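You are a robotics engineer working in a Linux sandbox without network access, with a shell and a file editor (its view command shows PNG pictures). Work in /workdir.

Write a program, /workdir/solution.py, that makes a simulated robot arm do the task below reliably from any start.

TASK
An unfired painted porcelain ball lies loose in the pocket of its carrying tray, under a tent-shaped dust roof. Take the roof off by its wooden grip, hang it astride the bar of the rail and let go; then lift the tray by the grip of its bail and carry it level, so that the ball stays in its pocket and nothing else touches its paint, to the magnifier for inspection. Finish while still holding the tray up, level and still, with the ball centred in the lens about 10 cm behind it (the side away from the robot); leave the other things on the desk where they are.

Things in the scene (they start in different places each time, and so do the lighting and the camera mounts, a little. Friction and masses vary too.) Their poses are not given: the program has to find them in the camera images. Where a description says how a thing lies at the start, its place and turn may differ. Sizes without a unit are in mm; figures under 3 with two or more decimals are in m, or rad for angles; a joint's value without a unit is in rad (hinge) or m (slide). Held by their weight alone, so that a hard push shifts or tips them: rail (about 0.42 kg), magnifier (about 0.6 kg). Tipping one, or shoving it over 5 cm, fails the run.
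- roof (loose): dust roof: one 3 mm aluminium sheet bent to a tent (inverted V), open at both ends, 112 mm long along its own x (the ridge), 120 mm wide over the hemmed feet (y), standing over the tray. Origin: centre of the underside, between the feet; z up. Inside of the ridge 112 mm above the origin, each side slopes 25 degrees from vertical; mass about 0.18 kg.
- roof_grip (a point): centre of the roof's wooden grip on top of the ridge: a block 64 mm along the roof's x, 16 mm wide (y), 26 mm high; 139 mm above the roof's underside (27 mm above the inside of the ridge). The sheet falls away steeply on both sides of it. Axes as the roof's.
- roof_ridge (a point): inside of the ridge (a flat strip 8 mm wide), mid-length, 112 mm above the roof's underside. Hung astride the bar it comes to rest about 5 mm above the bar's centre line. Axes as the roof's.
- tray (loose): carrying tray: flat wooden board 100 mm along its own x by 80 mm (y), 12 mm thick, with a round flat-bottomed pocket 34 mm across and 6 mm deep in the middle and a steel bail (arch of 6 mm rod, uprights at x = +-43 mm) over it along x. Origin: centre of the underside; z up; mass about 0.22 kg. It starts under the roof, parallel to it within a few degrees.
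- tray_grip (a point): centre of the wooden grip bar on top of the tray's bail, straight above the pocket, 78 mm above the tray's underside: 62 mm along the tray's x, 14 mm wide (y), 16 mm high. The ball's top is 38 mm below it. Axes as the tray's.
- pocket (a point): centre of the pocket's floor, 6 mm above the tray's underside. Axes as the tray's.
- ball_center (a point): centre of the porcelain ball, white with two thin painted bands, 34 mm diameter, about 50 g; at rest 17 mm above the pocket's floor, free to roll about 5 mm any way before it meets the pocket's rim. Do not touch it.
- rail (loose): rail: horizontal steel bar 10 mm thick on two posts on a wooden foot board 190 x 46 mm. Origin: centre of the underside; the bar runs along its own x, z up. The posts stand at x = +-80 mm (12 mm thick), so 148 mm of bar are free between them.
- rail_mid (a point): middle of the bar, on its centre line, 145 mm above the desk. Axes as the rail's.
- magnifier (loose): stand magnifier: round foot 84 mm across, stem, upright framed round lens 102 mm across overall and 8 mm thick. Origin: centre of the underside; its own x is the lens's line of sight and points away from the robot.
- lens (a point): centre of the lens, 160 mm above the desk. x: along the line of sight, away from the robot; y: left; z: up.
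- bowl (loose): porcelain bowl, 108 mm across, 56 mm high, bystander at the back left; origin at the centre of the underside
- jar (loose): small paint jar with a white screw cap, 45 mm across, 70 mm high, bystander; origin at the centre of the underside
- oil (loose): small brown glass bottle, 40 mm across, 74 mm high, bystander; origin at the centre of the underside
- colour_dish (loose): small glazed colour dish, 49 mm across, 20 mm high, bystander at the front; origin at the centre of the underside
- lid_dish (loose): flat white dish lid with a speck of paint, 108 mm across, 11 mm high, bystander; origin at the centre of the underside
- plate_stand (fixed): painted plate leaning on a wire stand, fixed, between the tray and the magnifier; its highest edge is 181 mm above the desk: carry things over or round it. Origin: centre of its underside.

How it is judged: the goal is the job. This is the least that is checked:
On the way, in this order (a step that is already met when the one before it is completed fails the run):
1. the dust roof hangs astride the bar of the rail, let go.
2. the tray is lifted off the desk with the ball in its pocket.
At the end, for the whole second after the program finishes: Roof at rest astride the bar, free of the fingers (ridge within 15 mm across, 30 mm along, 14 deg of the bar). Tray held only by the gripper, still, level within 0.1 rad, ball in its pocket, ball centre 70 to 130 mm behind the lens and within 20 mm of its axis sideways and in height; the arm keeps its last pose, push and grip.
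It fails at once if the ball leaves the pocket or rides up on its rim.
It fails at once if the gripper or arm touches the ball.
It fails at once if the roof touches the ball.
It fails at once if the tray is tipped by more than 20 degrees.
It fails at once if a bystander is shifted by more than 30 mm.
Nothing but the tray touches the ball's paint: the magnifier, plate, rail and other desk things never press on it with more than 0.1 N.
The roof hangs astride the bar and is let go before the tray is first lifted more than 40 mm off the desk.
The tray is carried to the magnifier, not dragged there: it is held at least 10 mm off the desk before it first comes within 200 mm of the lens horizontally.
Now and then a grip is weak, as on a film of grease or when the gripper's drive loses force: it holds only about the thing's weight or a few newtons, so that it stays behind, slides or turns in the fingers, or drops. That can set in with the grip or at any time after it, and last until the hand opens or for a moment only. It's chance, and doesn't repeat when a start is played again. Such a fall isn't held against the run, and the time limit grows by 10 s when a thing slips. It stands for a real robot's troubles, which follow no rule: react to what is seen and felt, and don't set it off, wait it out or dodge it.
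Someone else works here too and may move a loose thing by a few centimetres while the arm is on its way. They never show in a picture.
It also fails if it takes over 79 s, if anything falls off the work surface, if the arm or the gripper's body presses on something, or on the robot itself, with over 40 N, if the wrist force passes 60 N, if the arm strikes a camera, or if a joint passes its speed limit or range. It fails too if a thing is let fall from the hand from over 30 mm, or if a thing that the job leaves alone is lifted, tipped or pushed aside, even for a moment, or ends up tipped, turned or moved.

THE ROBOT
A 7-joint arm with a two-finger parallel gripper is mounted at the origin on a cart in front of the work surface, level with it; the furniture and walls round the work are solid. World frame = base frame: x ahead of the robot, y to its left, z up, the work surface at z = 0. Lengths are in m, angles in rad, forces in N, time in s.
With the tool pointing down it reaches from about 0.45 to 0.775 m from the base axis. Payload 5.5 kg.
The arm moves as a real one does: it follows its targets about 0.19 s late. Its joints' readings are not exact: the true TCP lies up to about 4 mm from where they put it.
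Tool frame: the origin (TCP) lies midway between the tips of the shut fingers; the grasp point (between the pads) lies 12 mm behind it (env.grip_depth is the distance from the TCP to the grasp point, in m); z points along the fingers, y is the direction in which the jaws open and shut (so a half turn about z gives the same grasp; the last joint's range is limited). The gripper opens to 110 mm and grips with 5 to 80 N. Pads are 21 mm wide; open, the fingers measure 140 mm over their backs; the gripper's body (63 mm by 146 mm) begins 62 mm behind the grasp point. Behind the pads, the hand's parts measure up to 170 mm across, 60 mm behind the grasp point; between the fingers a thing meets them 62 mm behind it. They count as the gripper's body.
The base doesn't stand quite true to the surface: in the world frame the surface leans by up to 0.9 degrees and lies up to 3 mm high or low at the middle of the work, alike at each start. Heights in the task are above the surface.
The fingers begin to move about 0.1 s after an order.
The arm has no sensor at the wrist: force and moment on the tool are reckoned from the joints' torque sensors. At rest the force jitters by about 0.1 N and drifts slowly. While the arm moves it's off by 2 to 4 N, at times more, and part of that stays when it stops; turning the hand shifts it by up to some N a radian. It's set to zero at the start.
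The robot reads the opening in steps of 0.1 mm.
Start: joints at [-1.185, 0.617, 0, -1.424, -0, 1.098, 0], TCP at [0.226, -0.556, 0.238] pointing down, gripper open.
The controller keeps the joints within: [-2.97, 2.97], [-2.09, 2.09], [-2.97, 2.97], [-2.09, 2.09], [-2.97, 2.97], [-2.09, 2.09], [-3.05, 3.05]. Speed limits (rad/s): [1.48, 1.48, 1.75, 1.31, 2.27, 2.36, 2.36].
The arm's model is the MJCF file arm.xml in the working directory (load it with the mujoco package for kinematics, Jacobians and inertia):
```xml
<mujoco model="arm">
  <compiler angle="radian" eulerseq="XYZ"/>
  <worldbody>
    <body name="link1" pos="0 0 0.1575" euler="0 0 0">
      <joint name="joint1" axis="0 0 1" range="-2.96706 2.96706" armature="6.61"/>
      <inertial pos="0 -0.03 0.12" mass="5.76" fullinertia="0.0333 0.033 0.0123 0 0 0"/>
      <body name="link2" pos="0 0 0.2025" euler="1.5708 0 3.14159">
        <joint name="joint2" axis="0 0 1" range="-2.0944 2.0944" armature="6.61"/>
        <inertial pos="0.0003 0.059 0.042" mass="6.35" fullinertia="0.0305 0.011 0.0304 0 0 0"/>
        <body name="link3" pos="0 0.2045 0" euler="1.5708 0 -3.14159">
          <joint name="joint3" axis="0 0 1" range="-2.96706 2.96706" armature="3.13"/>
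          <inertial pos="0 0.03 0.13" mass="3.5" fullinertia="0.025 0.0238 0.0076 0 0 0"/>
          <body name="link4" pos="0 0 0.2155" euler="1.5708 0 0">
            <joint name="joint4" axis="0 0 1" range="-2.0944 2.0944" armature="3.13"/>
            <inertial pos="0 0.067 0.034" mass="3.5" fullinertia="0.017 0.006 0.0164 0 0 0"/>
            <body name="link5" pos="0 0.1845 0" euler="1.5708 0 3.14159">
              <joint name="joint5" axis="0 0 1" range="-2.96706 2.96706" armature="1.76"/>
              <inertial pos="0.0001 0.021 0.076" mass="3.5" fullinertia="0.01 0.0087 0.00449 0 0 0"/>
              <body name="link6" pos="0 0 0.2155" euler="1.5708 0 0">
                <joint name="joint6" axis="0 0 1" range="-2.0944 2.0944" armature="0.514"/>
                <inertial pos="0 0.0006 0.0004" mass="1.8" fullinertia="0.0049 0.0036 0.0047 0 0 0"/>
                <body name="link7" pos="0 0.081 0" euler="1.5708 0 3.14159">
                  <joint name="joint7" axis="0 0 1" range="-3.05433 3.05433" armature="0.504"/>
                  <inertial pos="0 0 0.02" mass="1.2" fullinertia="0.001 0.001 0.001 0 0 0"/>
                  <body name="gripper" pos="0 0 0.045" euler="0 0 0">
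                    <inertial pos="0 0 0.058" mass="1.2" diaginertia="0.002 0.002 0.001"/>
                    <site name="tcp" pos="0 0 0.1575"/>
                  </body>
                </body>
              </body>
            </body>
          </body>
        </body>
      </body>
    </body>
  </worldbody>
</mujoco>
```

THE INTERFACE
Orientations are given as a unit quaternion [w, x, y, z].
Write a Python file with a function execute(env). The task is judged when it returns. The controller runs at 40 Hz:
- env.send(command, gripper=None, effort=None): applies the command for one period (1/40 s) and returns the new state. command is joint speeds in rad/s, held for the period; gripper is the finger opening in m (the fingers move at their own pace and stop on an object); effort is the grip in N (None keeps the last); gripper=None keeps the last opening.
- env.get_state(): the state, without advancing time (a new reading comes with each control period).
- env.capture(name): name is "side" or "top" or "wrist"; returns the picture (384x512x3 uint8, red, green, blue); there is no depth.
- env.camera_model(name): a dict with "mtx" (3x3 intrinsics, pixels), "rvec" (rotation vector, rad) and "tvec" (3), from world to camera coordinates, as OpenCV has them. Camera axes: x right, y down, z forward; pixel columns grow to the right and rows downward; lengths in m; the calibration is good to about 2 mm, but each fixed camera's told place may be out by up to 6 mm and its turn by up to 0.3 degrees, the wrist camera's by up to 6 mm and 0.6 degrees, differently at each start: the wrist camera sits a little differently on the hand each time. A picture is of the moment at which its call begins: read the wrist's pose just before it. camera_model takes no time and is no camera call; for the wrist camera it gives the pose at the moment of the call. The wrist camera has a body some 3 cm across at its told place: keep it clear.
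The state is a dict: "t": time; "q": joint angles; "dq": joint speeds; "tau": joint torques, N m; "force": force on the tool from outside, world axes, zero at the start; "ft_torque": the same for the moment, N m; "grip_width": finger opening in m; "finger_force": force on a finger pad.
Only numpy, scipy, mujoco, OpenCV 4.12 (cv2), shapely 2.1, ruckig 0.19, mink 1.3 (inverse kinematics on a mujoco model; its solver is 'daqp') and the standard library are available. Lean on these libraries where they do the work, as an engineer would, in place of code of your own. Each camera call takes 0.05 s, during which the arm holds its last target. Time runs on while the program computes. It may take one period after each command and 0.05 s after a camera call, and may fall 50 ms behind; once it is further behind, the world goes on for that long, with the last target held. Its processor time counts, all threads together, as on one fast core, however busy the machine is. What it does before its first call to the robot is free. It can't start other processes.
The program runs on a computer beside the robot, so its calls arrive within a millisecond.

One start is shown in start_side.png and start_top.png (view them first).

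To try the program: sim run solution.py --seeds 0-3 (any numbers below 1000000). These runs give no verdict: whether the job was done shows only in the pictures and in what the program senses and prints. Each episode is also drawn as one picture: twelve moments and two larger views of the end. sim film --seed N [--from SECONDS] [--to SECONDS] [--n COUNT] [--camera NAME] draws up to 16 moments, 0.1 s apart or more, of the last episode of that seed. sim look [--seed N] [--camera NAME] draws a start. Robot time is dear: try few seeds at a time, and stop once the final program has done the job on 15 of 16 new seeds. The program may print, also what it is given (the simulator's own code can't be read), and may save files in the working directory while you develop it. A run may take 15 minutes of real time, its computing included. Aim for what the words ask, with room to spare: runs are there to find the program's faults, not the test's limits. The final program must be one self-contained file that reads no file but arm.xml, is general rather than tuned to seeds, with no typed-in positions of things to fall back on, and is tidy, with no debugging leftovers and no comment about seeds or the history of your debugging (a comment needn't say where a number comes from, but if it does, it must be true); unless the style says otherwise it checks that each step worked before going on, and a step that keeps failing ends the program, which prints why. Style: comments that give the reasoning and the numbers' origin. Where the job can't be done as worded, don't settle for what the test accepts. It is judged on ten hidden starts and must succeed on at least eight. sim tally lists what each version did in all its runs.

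View /workdir/start_side.png

View /workdir/start_top.png

```bash
cd /workdir; ls -la; sim --help; sim run --help; sim look --help; sim film --help; nproc; which python python3
```

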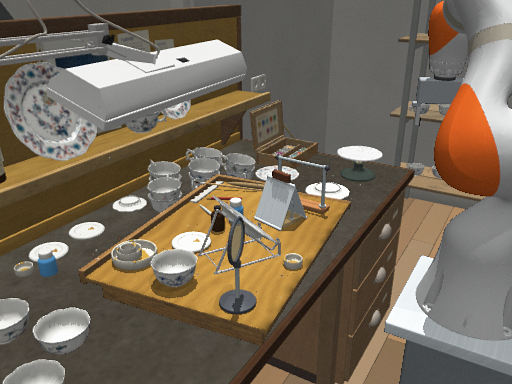

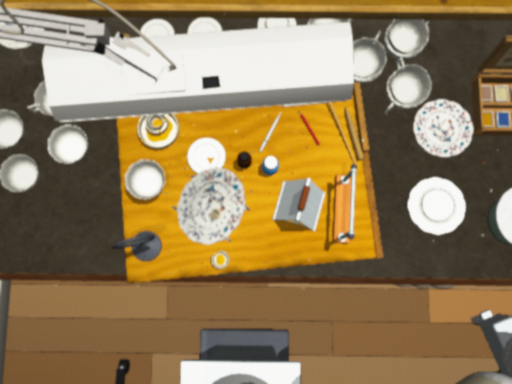

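```text
total 608
drwxr-xr-x  3 agent agent   4096 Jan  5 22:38 .
drwxr-xr-x 23 root  root    4096 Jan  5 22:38 ..
-rw-r--r--  1 agent agent   2241 Jan  1  1970 arm.xml
drwxr-xr-x  2 agent agent   4096 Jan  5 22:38 pics
-rw-r--r--  1 agent agent 332910 Jan  1  1970 start_side.png
-rw-r--r--  1 agent agent 269548 Jan  1  1970 start_top.png
usage: sim [-h] {run,look,film,tally} ...

positional arguments:
  {run,look,film,tally}

options:
  -h, --help            show this help message and exit
usage: sim run [-h] [--seeds SEEDS] [--film] program

positional arguments:
  program

options:
  -h, --help     show this help message and exit
  --seeds SEEDS
  --film
usage: sim look [-h] [--seed SEED] [--camera CAMERA]

options:
  -h, --help       show this help message and exit
  --seed SEED
  --camera CAMERA
usage: sim film [-h] [--seed SEED] [--from START] [--to STOP] [--n N]
                [--camera CAMERA]

options:
  -h, --help       show this help message and exit
  --seed SEED
  --from START
  --to STOP
  --n N
  --camera CAMERA
4
/bin/python
/bin/python3
```

```bash
cd /workdir; for s in 0 1 2 3 4 5; do sim look --seed $s; done; sim look --seed 0 --camera wrist; ls -la pics; python -c "import cv2,mujoco,scipy;print(mujoco.__version__,scipy.__version__)"; python -c "import matplotlib"
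```

```text
picture: /workdir/pics/look_1.png
picture: /workdir/pics/look_2.png
picture: /workdir/pics/look_3.png
picture: /workdir/pics/look_4.png
picture: /workdir/pics/look_5.png
picture: /workdir/pics/look_6.png
picture: /workdir/pics/look_7.png
total 2152
drwxr-xr-x 2 agent agent   4096 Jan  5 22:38 .
drwxr-xr-x 3 agent agent   4096 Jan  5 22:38 ..
-rw-r--r-- 1 agent agent 324052 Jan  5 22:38 look_1.png
-rw-r--r-- 1 agent agent 325512 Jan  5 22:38 look_2.png
-rw-r--r-- 1 agent agent 331140 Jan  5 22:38 look_3.png
-rw-r--r-- 1 agent agent 327599 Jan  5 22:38 look_4.png
-rw-r--r-- 1 agent agent 326196 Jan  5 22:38 look_5.png
-rw-r--r-- 1 agent agent 333639 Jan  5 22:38 look_6.png
-rw-r--r-- 1 agent agent 216191 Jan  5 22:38 look_7.png
3.10.0 1.16.1
Traceback (most recent call last):
  File "<string>", line 1, in <module>
    import matplotlib
ModuleNotFoundError: No module named 'matplotlib'
```

```bash
cd /workdir; python -c "
import cv2,numpy as np
I=[cv2.imread(f'pics/look_{i}.png') for i in range(1,8)]
print([i.shape for i in I])
cv2.imwrite('m.png',np.vstack([np.hstack(I[0:3]),np.hstack(I[3:6])]))"
```

View /workdir/m.png

View /workdir/pics/look_7.png

```text
[(384, 512, 3), (384, 512, 3), (384, 512, 3), (384, 512, 3), (384, 512, 3), (384, 512, 3), (384, 512, 3)]
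```

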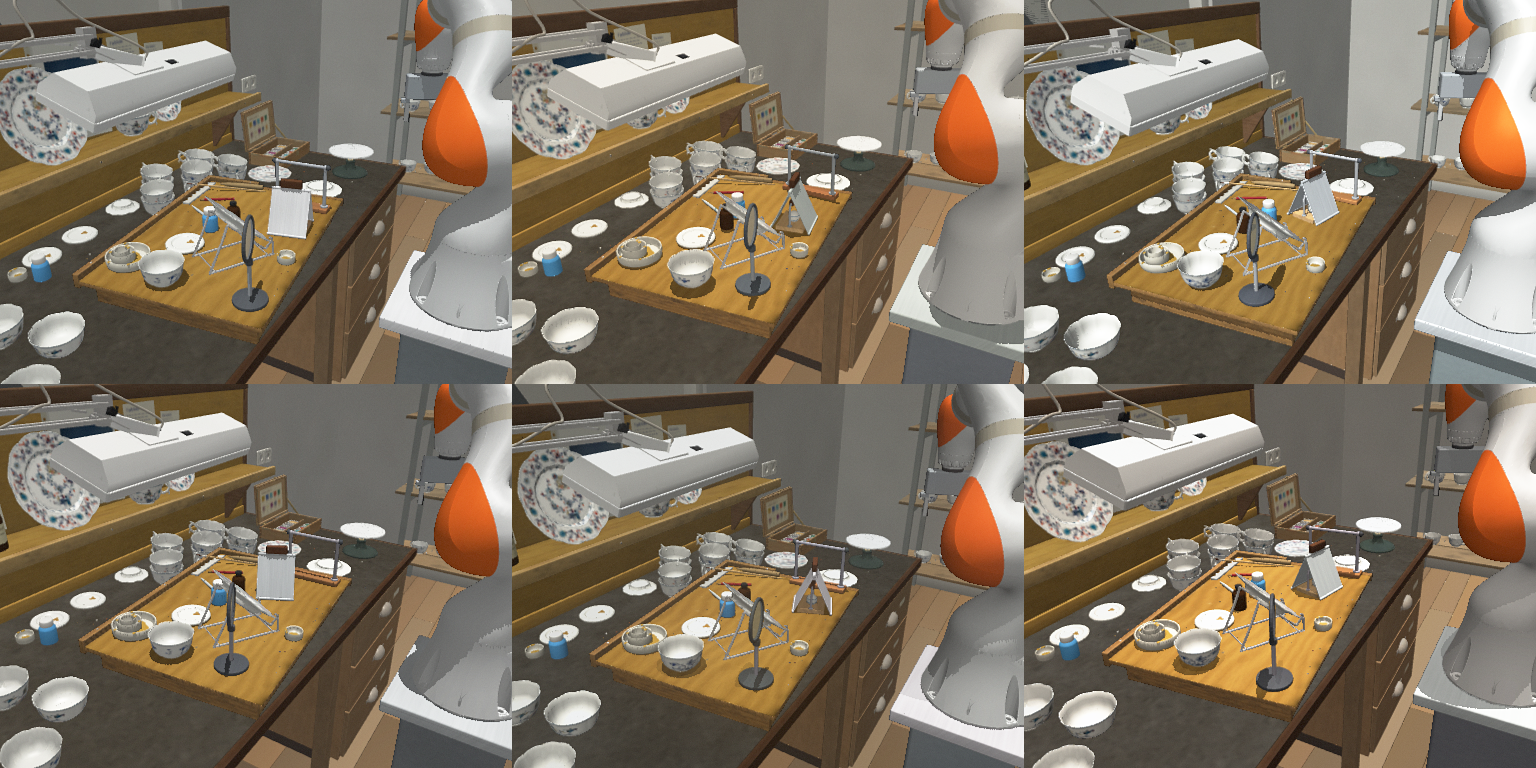

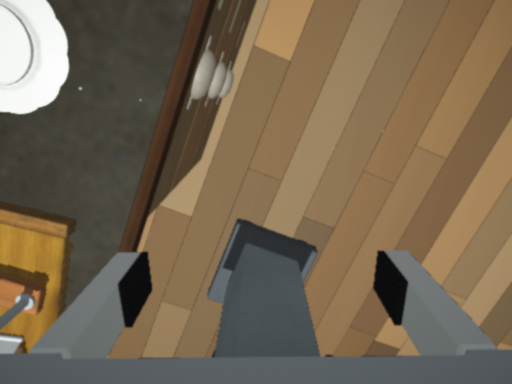

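```bash
cd /workdir; mkdir -p d; for s in 0 1 2 3 4 5 6 7 8 9 10 11; do sim look --seed $s --camera top; done >/dev/null; python -c "
import cv2,numpy as np
I=[cv2.resize(cv2.imread(f'pics/look_{i}.png')[70:310,90:410],None,fx=1.5,fy=1.5,interpolation=cv2.INTER_CUBIC) for i in range(8,20)]
cv2.imwrite('m.png',np.vstack([np.hstack(I[k:k+4]) for k in (0,4,8)]))"
cat > probe0.py <<'E'
import numpy as np,cv2,pickle,time
def execute(env):
    np.set_printoptions(precision=4,suppress=True)
    print(env.get_state(),env.grip_depth,[a for a in dir(env) if a[0]!='_'])
    for n in('side','top','wrist'):
        m=env.camera_model(n);R=cv2.Rodrigues(np.array(m['rvec'],float))[0]
        print(n,m,R.T,-R.T@m['tvec'])
        cv2.imwrite(f'd/p0_{n}.png',env.capture(n)[...,::-1])
E
sim run probe0.py --seeds 0
```

View /workdir/m.png

```text
seed 0: ran (1.45 s)
  peaks (forces smoothed over 0.04 s; joint_speed as a share of its limit): {'wrist_N': 0.03, 'joint_speed': 0.0}
  printed:
    {'t': 0.0, 'q': array([-1.185 ,  0.6173,  0.    , -1.4244, -0.    ,  1.0983,  0.    ]), 'dq': array([-0.002 , -0.0006, -0.0014,  0.0004,  0.0008,  0.0035,  0.0002]), 'tau': array([ -0.2343, -59.9714,  -0.5453,  24.8559,  -0.6563,  -0.0376,
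             0.0279]), 'force': array([0., 0., 0.]), 'ft_torque': array([-0.0017, -0.0011, -0.0026]), 'finger_force': 0.0, 'grip_width': 0.11046600000000001} 0.0125 ['PlanningError', 'camera_model', 'capture', 'get_state', 'grip_depth', 'send']
    side {'mtx': array([[481.3977,   0.    , 260.3531],
           [  0.    , 481.3977, 193.7036],
           [  0.    ,   0.    ,   1.    ]]), 'rvec': array([ 0.5948, -2.3477,  1.5082]), 'tvec': array([0.4622, 0.2223, 1.0918])} [[-0.8735 -0.1856  0.45  ]
     [-0.4864  0.3675 -0.7927]
     [-0.0182 -0.9113 -0.4114]] [-0.0462  1.0085  0.6602]
    top {'mtx': array([[520.7101,   0.    , 248.5958],
           [  0.    , 520.7101, 198.0129],
           [  0.    ,   0.    ,   1.    ]]), 'rvec': array([ 2.1469, -2.1419,  0.1508]), 'tvec': array([-0.0217,  0.5841,  1.3447])} [[ 0.0026 -0.9896  0.1441]
     [-1.     -0.002   0.0043]
     [-0.004  -0.1441 -0.9896]] [ 0.3843 -0.0263  1.4147]
    wrist {'mtx': array([[315.9816,   0.    , 262.7939],
           [  0.    , 315.9816, 194.0865],
           [  0.    ,   0.    ,   1.    ]]), 'rvec': array([-0.5831,  2.9886,  0.4728]), 'tvec': array([-0.0026,  0.5303,  0.5672])} [[-0.9266 -0.3575 -0.1163]
     [-0.376   0.8814  0.286 ]
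     [ 0.0003  0.3087 -0.9512]] [ 0.2531 -0.6306  0.3758]
1 run
```

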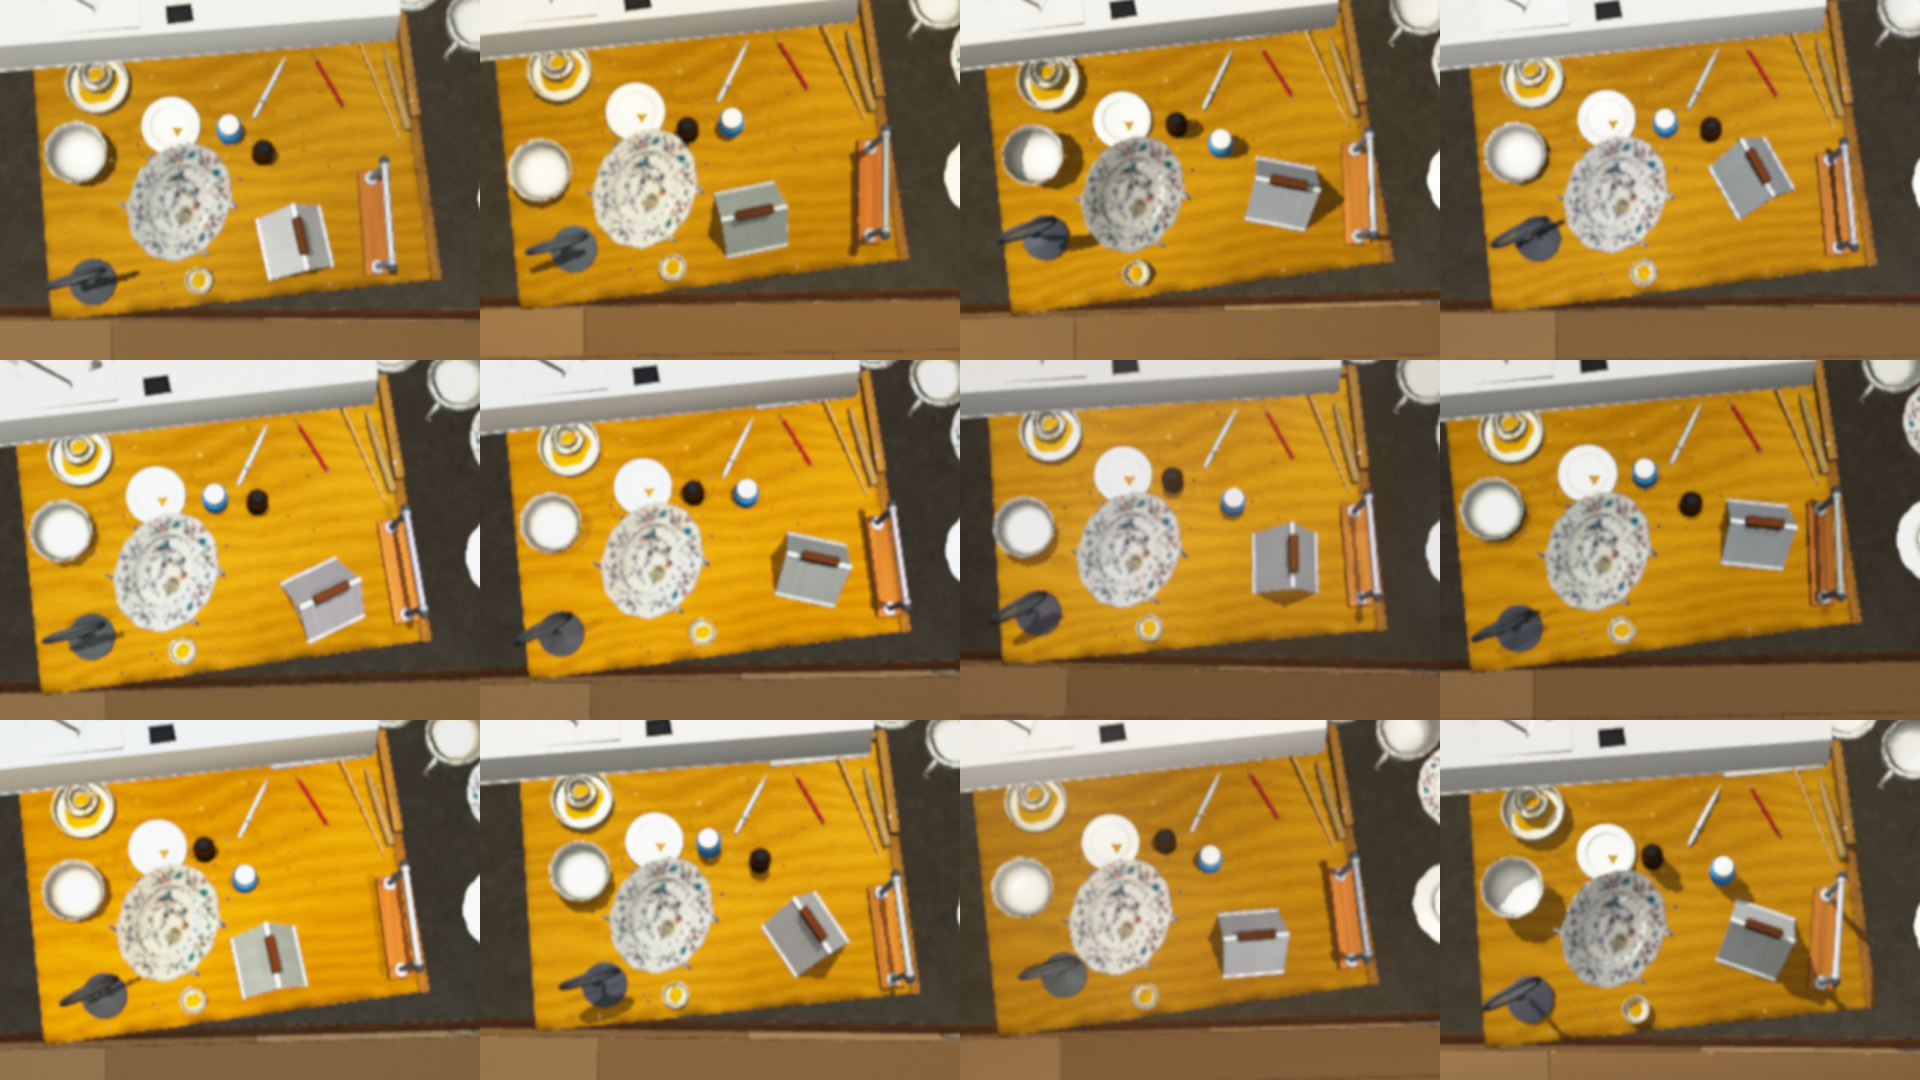

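```bash
cd /workdir; python -c "
import cv2,numpy as np
I=[cv2.resize(cv2.imread(f'd/p0_{n}.png'),None,fx=2,fy=2,interpolation=cv2.INTER_CUBIC) for n in('side','top')]
cv2.imwrite('m.png',np.hstack(I))"; ls pics
```

View /workdir/m.png

```text
look_1.png
look_10.png
look_11.png
look_12.png
look_13.png
look_14.png
look_15.png
look_16.png
look_17.png
look_18.png
look_19.png
look_2.png
look_3.png
look_4.png
look_5.png
look_6.png
look_7.png
look_8.png
look_9.png
```

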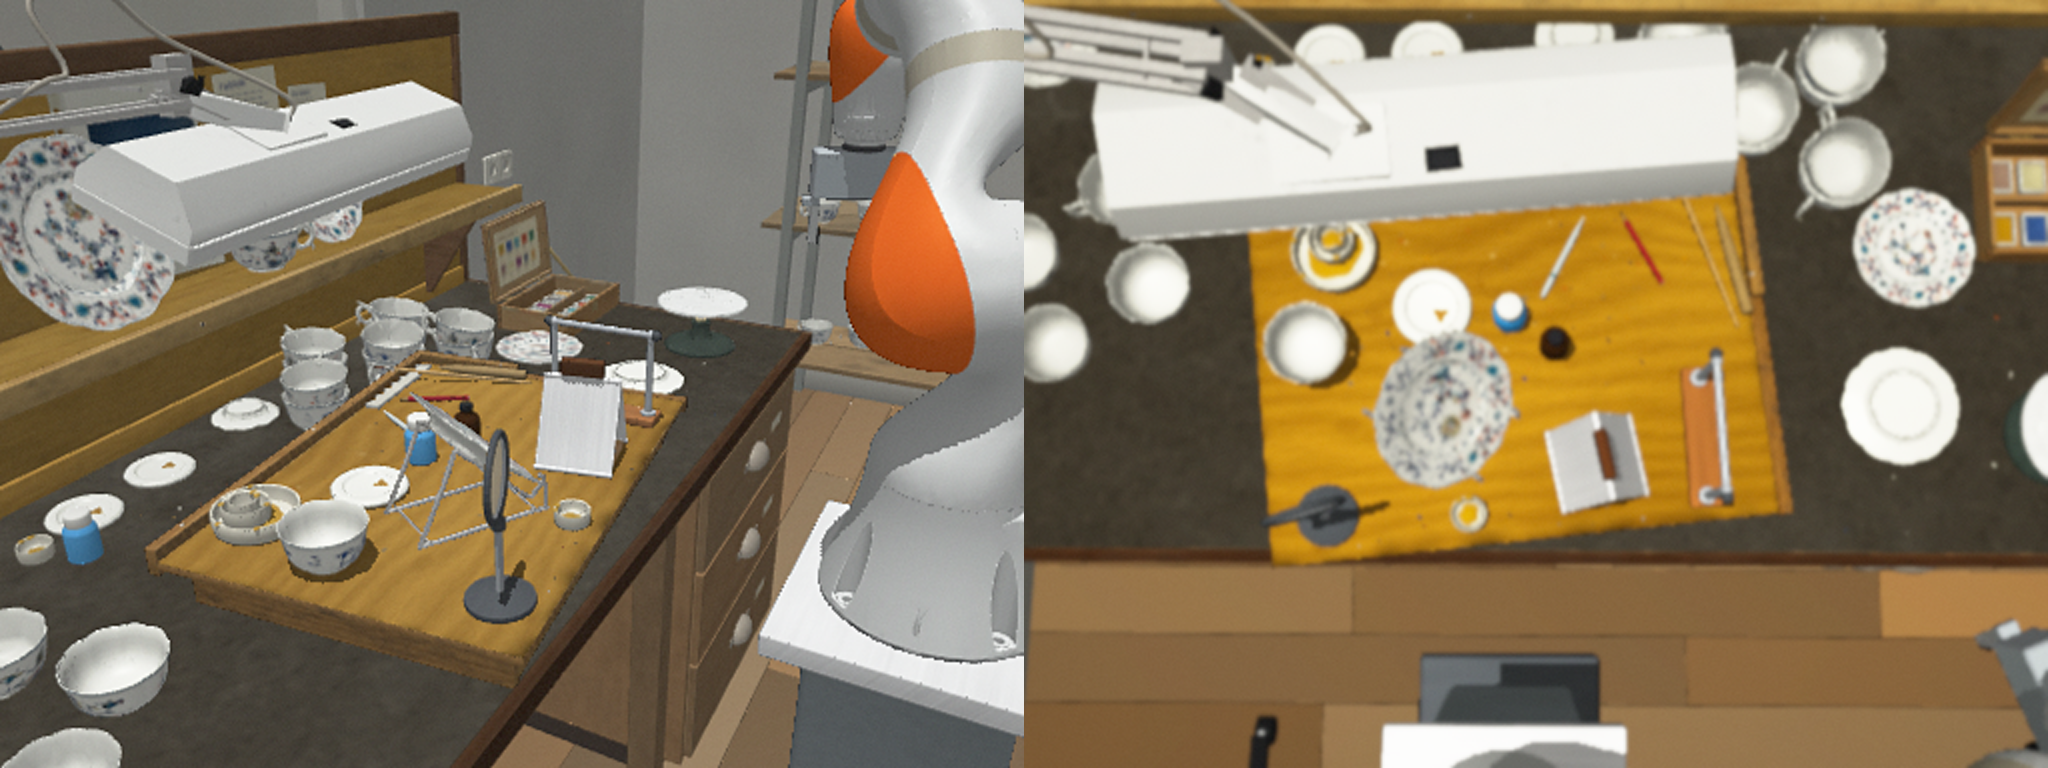

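```bash
cd /workdir; cat > tri.py <<'E'
import numpy as np,cv2,mujoco
np.set_printoptions(precision=4,suppress=True)
def P(f,cx,cy,r,t): return np.array([[f,0,cx],[0,f,cy],[0,0,1]])@np.c_[cv2.Rodrigues(np.array(r))[0],t]
S=P(481.4,260.35,193.7,[0.5948,-2.3477,1.5082],[0.4622,0.2223,1.0918]);T=P(520.71,248.6,198.01,[2.1469,-2.1419,0.1508],[-0.0217,0.5841,1.3447])
def tri(a,b):
    a=np.array(a)/2.;b=(np.array(b)-[1024,0])/2.
    X=cv2.triangulatePoints(S,T,a,b).ravel();X/=X[3];u=S@X;v=T@X
    return X[:3],u[:2]/u[2]-a,v[:2]/v[2]-b
for n,a,b in[('lampL',(190,250),(1118,236)),('lampR',(471,140),(1735,190)),('lampLtop',(180,182),(1108,205)),('switch',(343,123),(1443,158)),('grip',(583,362),(1605,454)),('magfoot',(500,595),(1328,516)),('railfar',(553,320),(1716,353)),('railnear',(652,336),(1727,497)),('bowl',(323,522),(1305,343)),('platetop',(412,394),(1440,336)),('oil',(466,405),(1556,340))]: print(n,*tri(a,b))
m=mujoco.MjModel.from_xml_path('arm.xml');d=mujoco.MjData(m);d.qpos[:]=[-1.185,0.6173,0,-1.4244,0,1.0983,0];mujoco.mj_forward(m,d)
R=d.site_xmat[0].reshape(3,3);p=d.site_xpos[0];print(R,p)
Rc=cv2.Rodrigues(np.array([-0.5831,2.9886,0.4728]))[0].T
print(R.T@Rc,R.T@(np.array([0.2531,-0.6306,0.3758])-p));print(d.xpos)
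E
python tri.py
```

```text
lampL [0.6867 0.3779 0.4059] [-4.1427 -1.4728] [2.2789 2.8158]
lampR [ 0.7402 -0.2375  0.4055] [-0.54   -0.0855] [0.3444 0.6064]
lampLtop [0.6989 0.3646 0.468 ] [-3.5992 -1.3627] [2.1551 2.5455]
switch [0.7465 0.0508 0.4727] [-1.2261 -0.3211] [0.8138 1.1659]
grip [ 0.4975 -0.1251  0.1317] [-0.697  -0.0444] [0.2804 0.6212]
magfoot [ 0.4245  0.2404 -0.0042] [-0.8844 -0.0899] [0.2828 0.5698]
railfar [ 0.6226 -0.2671  0.1276] [-1.7061 -0.1548] [0.797  1.6679]
railnear [ 0.4485 -0.2736  0.1276] [0.7724 0.0091] [-0.3013 -0.7517]
bowl [0.6533 0.2687 0.0427] [-1.1632 -0.2452] [0.4856 0.7682]
platetop [0.6456 0.0807 0.1357] [-0.3542 -0.0598] [0.1622 0.2782]
oil [ 0.6575 -0.0666  0.0548] [-0.0814 -0.0108] [0.0369 0.0685]
[[-0.3763  0.9265  0.0006]
 [ 0.9265  0.3763 -0.0015]
 [-0.0016  0.     -1.    ]] [ 0.2258 -0.5559  0.2375]
[[ 0.0004  0.9507  0.3102]
 [-1.      0.0004 -0.0002]
 [-0.0003 -0.3102  0.9507]] [-0.0797 -0.0028 -0.1382]
[[ 0.      0.      0.    ]
 [ 0.      0.      0.1575]
 [ 0.      0.      0.36  ]
 [ 0.0445 -0.1097  0.5268]
 [ 0.0915 -0.2252  0.7025]
 [ 0.1534 -0.3776  0.6188]
 [ 0.2256 -0.5555  0.521 ]
 [ 0.2257 -0.5556  0.44  ]
 [ 0.2257 -0.5557  0.395 ]]
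```

```bash
cd /workdir; cat > base.py <<'E'
import numpy as np,cv2,pickle,time,mujoco,mink,ruckig
DT=1/40
def down(yaw):
    c,s=np.cos(yaw),np.sin(yaw)
    return np.array([[-c,-s,0],[-s,c,0],[0,0,-1.]])
class Arm:
    def __init__(s,env):
        s.env=env;s.m=mujoco.MjModel.from_xml_path('arm.xml');s.d=mujoco.MjData(s.m)
        s.cfg=mink.Configuration(s.m);s.task=mink.FrameTask('tcp','site',1.,1.);s.post=mink.PostureTask(s.m,[0,0,.1,0,0,0,0]);s.post.set_target(np.zeros(7))
        s.st=env.get_state();s.cfg.update(s.st['q']);R,p=s.fk(s.st['q']);s.x=np.r_[p,np.arctan2(-R[1,0],-R[0,0])];s.log=[];s.shots=[]
    def fk(s,q):
        s.d.qpos[:]=q;mujoco.mj_kinematics(s.m,s.d);return s.d.site_xmat[0].reshape(3,3).copy(),s.d.site_xpos[0].copy()
    def step(s,x=None,g=None,e=None):
        if x is not None:s.x=np.array(x)
        s.task.set_target(mink.SE3.from_rotation_and_translation(mink.SO3.from_matrix(down(s.x[3])),s.x[:3]))
        v=mink.solve_ik(s.cfg,[s.task,s.post],DT,'daqp',damping=1e-6);s.cfg.integrate_inplace(v,DT)
        s.st=s.env.send(v,g,e);s.log.append(dict(s.st,x=s.x.copy(),qt=s.cfg.q.copy(),p=s.fk(s.st['q'])[1]))
    def move(s,x,v=.3,a=.8):
        i=ruckig.InputParameter(4);i.current_position=list(s.x);i.target_position=list(x);i.max_velocity=[v]*3+[1.4];i.max_acceleration=[a]*3+[4];i.max_jerk=[5*a]*3+[20];i.synchronization=ruckig.Synchronization.Phase
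        T=ruckig.Trajectory(4);ruckig.Ruckig(4).calculate(i,T)
        for t in np.arange(DT,T.duration+DT,DT): s.step(T.at_time(min(t,T.duration))[0])
    def wait(s,t,g=None,e=None):
        for _ in range(round(t/DT)): s.step(None,g,e)
    def shot(s,tag,names=('wrist',)):
        for n in names:
            st=s.env.get_state();m=s.env.camera_model(n);im=s.env.capture(n);s.shots.append(dict(tag=tag,name=n,st=st,m=m,im=im,fk=s.fk(st['q'])))
        return s.shots[-1]
def back(m,uv,z):
    R=cv2.Rodrigues(np.array(m['rvec']))[0];c=-R.T@m['tvec'];d=np.c_[uv,np.ones(len(uv))]@np.linalg.inv(m['mtx']).T@R
    return c+d*((z-c[2])/d[:,2:])
E
cat base.py > probe1.py; cat >> probe1.py <<'E'
def execute(env):
    A=Arm(env);A.shot('start',('side','top','wrist'))
    m=A.shots[1]['m'];P=back(m,np.array([[288.3,214.7],[292.3,238.5]]),.152);g=P.mean(0);yaw=np.arctan2(*(P[0]-P[1])[1::-1]);print(g,yaw)
    for tag,x in [('rail',[.53,-.27,.3,0]),('rail2',[.53,-.27,.22,0]),('roof+',[*g[:2],.25,yaw+1.4]),('roof-',[*g[:2],.25,yaw-1.4]),('roof',[*g[:2],.25,yaw]),('roofn',[*g[:2],.175,yaw]),('up',[*g[:2],.3,yaw]),('mag',[.53,.27,.3,1.8]),('mag2',[.53,.27,.3,.25]),('mag3',[.53,.27,.3,-1.3])]:
        A.move(x);A.wait(.5);A.shot(tag,('wrist','side','top'))
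    for w in (.06,.02,0.):
        A.wait(1,w,20);A.shot('w%.2f'%w)
    pickle.dump((A.shots,A.log),open('d/p1.pkl','wb'))
E
sim run probe1.py --seeds 0; python -c "
import pickle,cv2,numpy as np
S,L=pickle.load(open('d/p1.pkl','rb'))
I=[s['im'][...,::-1] for s in S if s['name']=='wrist'][1:13]
cv2.imwrite('m.png',np.vstack([np.hstack(I[k:k+4]) for k in (0,4,8)]))
I=[s['im'][...,::-1] for n in('side','top') for s in S if s['name']==n and s['tag'] in('rail','up','mag','mag3')]
cv2.imwrite('m2.png',np.vstack([np.hstack(I[k:k+4]) for k in (0,4)]))
np.set_printoptions(precision=4,suppress=True,linewidth=150)
for s in S:
  if s['name']=='wrist':
    R=cv2.Rodrigues(s['m']['rvec'])[0];c=-R.T@s['m']['tvec'];Rt,p=s['fk'];print(s['tag'],s['st']['t'],p,Rt.T@(c-p),cv2.Rodrigues(Rt.T@R.T)[0].ravel(),s['st']['force'])
for l in L[40:90:3]+L[-120::5]: print(l['t'],l['p']-l['x'][:3],l['force'],l['grip_width'],l['finger_force'])
"
```

View /workdir/m.png

View /workdir/m2.png

```text
seed 0: ran (26.47 s)
  peaks (forces smoothed over 0.04 s; joint_speed as a share of its limit): {'wrist_N': 2.32, 'joint_speed': 0.59}
  printed:
    [ 0.49826476 -0.12232621  0.152     ] 0.15742576666003638
seed 0 drawn, picture: /workdir/pics/film_2_0.png
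1 run
start 0.1 [ 0.2258 -0.5559  0.2375] [-0.0797 -0.0027 -0.1381] [-0.2473  0.2478 -1.5562] [ 0.014  -0.0917  0.0419]
rail 2.25 [ 0.5299 -0.2701  0.3   ] [-0.0797 -0.0027 -0.1381] [-0.2474  0.2477 -1.5562] [-6.5334 -1.7242 -1.9207]
rail2 3.775 [ 0.53   -0.27    0.2201] [-0.0797 -0.0027 -0.1381] [-0.2473  0.2477 -1.5562] [-7.2796 -1.818   0.1762]
roof+ 6.1 [ 0.4983 -0.1224  0.25  ] [-0.0797 -0.0027 -0.1381] [-0.2474  0.2478 -1.5562] [ -4.0115 -10.1211  -0.9447]
roof- 9.3 [ 0.4983 -0.1223  0.25  ] [-0.0797 -0.0027 -0.1381] [-0.2474  0.2477 -1.5562] [-0.5967 -1.1162 -0.23  ]
roof 11.5 [ 0.4983 -0.1223  0.25  ] [-0.0797 -0.0027 -0.1381] [-0.2474  0.2477 -1.5562] [-7.4309 -3.9183 -1.8945]
roofn 13.0 [ 0.4983 -0.1223  0.1751] [-0.0797 -0.0027 -0.1381] [-0.2473  0.2478 -1.5562] [-5.6565 -2.5949  0.4333]
up 14.675 [ 0.4983 -0.1223  0.2999] [-0.0797 -0.0027 -0.1381] [-0.2474  0.2478 -1.5562] [-6.6831 -3.5276 -1.4484]
mag 17.225 [0.53   0.2699 0.3   ] [-0.0797 -0.0027 -0.1381] [-0.2473  0.2477 -1.5562] [ -3.0144 -11.89    -0.0971]
mag2 19.55 [0.53 0.27 0.3 ] [-0.0797 -0.0027 -0.1381] [-0.2473  0.2477 -1.5562] [-6.6087 -3.8593 -1.0229]
mag3 21.875 [0.53 0.27 0.3 ] [-0.0797 -0.0027 -0.1381] [-0.2474  0.2477 -1.5562] [ 0.4282  0.2244 -1.3671]
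w0.06 23.025 [0.53 0.27 0.3 ] [-0.0797 -0.0027 -0.1381] [-0.2474  0.2477 -1.5562] [ 0.5214  0.4734 -1.019 ]
w0.02 24.075 [0.53 0.27 0.3 ] [-0.0797 -0.0027 -0.1381] [-0.2474  0.2477 -1.5562] [ 0.5648  0.4378 -1.2915]
w0.00 25.125 [0.53 0.27 0.3 ] [-0.0797 -0.0027 -0.1381] [-0.2474  0.2477 -1.5562] [ 0.4507  0.2749 -1.0991]
1.175 [-0.0509 -0.0511 -0.0108] [-4.251  -0.9106 -0.6226] 0.11046600000000001 0.0
1.25 [-0.0506 -0.0509 -0.0107] [-5.0243 -1.853   0.3102] 0.11046600000000001 0.0
1.325 [-0.0486 -0.049  -0.0103] [-5.3028 -1.3949 -0.0263] 0.11046600000000001 0.0
1.4 [-0.0438 -0.0444 -0.0093] [-4.8517  0.5263 -0.7095] 0.11046600000000001 0.0
1.475 [-0.0367 -0.0373 -0.0078] [-5.4263 -0.6071 -0.7803] 0.11046600000000001 0.0
1.55 [-0.028  -0.0286 -0.006 ] [-4.7241 -0.4939 -0.7153] 0.11046600000000001 0.0
1.625 [-0.019  -0.0195 -0.0041] [-4.1231 -0.2298 -0.1067] 0.11046600000000001 0.0
1.7 [-0.0113 -0.0117 -0.0025] [-5.9637 -1.4843 -0.3176] 0.11046600000000001 0.0
1.775 [-0.0061 -0.0063 -0.0013] [-5.078  -1.1402 -1.1068] 0.11046600000000001 0.0
1.85 [-0.0031 -0.0032 -0.0007] [-5.4189 -2.2017 -0.5898] 0.11046600000000001 0.0
1.925 [-0.0016 -0.0016 -0.0004] [-5.2813 -2.1814 -1.3133] 0.11046600000000001 0.0
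2.0 [-0.0008 -0.0008 -0.0002] [-5.7547 -1.8715 -1.234 ] 0.11046600000000001 0.0
2.075 [-0.0004 -0.0004 -0.0001] [-6.0533 -1.9647 -1.6019] 0.11046600000000001 0.0
2.15 [-0.0002 -0.0002 -0.    ] [-6.2474 -1.7424 -2.0761] 0.11046600000000001 0.0
2.225 [-0.0001 -0.0001 -0.    ] [-6.4925 -1.6952 -1.8096] 0.11046600000000001 0.0
2.45 [-0.     -0.      0.0001] [-6.6028 -1.6841 -1.9679] 0.11046600000000001 0.0
2.525 [ 0.     -0.      0.0012] [-6.4953 -1.9367 -1.6523] 0.11046600000000001 0.0
22.05 [-0. -0. -0.] [ 0.3973  0.3925 -0.9693] 0.11046600000000001 0.0
22.175 [-0. -0. -0.] [ 0.3328  0.3573 -1.0044] 0.101346 0.0
22.3 [-0. -0. -0.] [ 0.4116  0.4716 -1.103 ] 0.065322 0.0
22.425 [-0. -0. -0.] [ 0.6335  0.4411 -0.9714] 0.06042 0.0
22.55 [-0. -0.  0.] [ 0.4021  0.3635 -1.3015] 0.060078000000000006 0.0
22.675 [-0. -0. -0.] [ 0.4551  0.1929 -1.144 ] 0.059964 0.0
22.8 [-0. -0. -0.] [ 0.4998  0.4801 -1.144 ] 0.059964 0.0
22.925 [-0. -0. -0.] [ 0.5724  0.5147 -0.9916] 0.059964 0.0
23.1 [-0. -0. -0.] [ 0.4641  0.4809 -1.1419] 0.059964 0.0
23.225 [-0. -0. -0.] [ 0.3548  0.5855 -1.1069] 0.050844 0.0
23.35 [-0. -0. -0.] [ 0.5166  0.4639 -1.1056] 0.022914 0.0
23.475 [-0. -0. -0.] [ 0.4842  0.2831 -1.1256] 0.020178 0.0
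23.6 [-0. -0. -0.] [ 0.4685  0.5197 -1.0771] 0.020064000000000002 0.0
23.725 [-0. -0. -0.] [ 0.4124  0.3494 -1.0825] 0.019950000000000002 0.0
23.85 [-0. -0. -0.] [ 0.4379  0.4053 -1.1469] 0.019950000000000002 0.0
23.975 [-0. -0. -0.] [ 0.3485  0.2983 -1.1299] 0.019950000000000002 0.0
24.15 [-0. -0. -0.] [ 0.5169  0.2963 -1.0029] 0.019950000000000002 0.0
24.275 [-0. -0.  0.] [ 0.4583  0.3273 -1.2116] 0.011058 0.0
24.4 [-0. -0. -0.] [ 0.4837  0.2567 -1.2169] 0.0007980000000000001 0.0
24.525 [-0. -0.  0.] [ 0.4583  0.3586 -1.1113] 0.000456 0.0
24.65 [-0. -0. -0.] [ 0.3356  0.3377 -1.0316] 0.000456 0.0
24.775 [-0. -0. -0.] [ 0.3512  0.4322 -1.0523] 0.000456 0.0
24.9 [-0. -0. -0.] [ 0.4782  0.2827 -1.1161] 0.000456 0.0
25.025 [-0.  0. -0.] [ 0.4924  0.359  -1.1728] 0.000456 0.0
```

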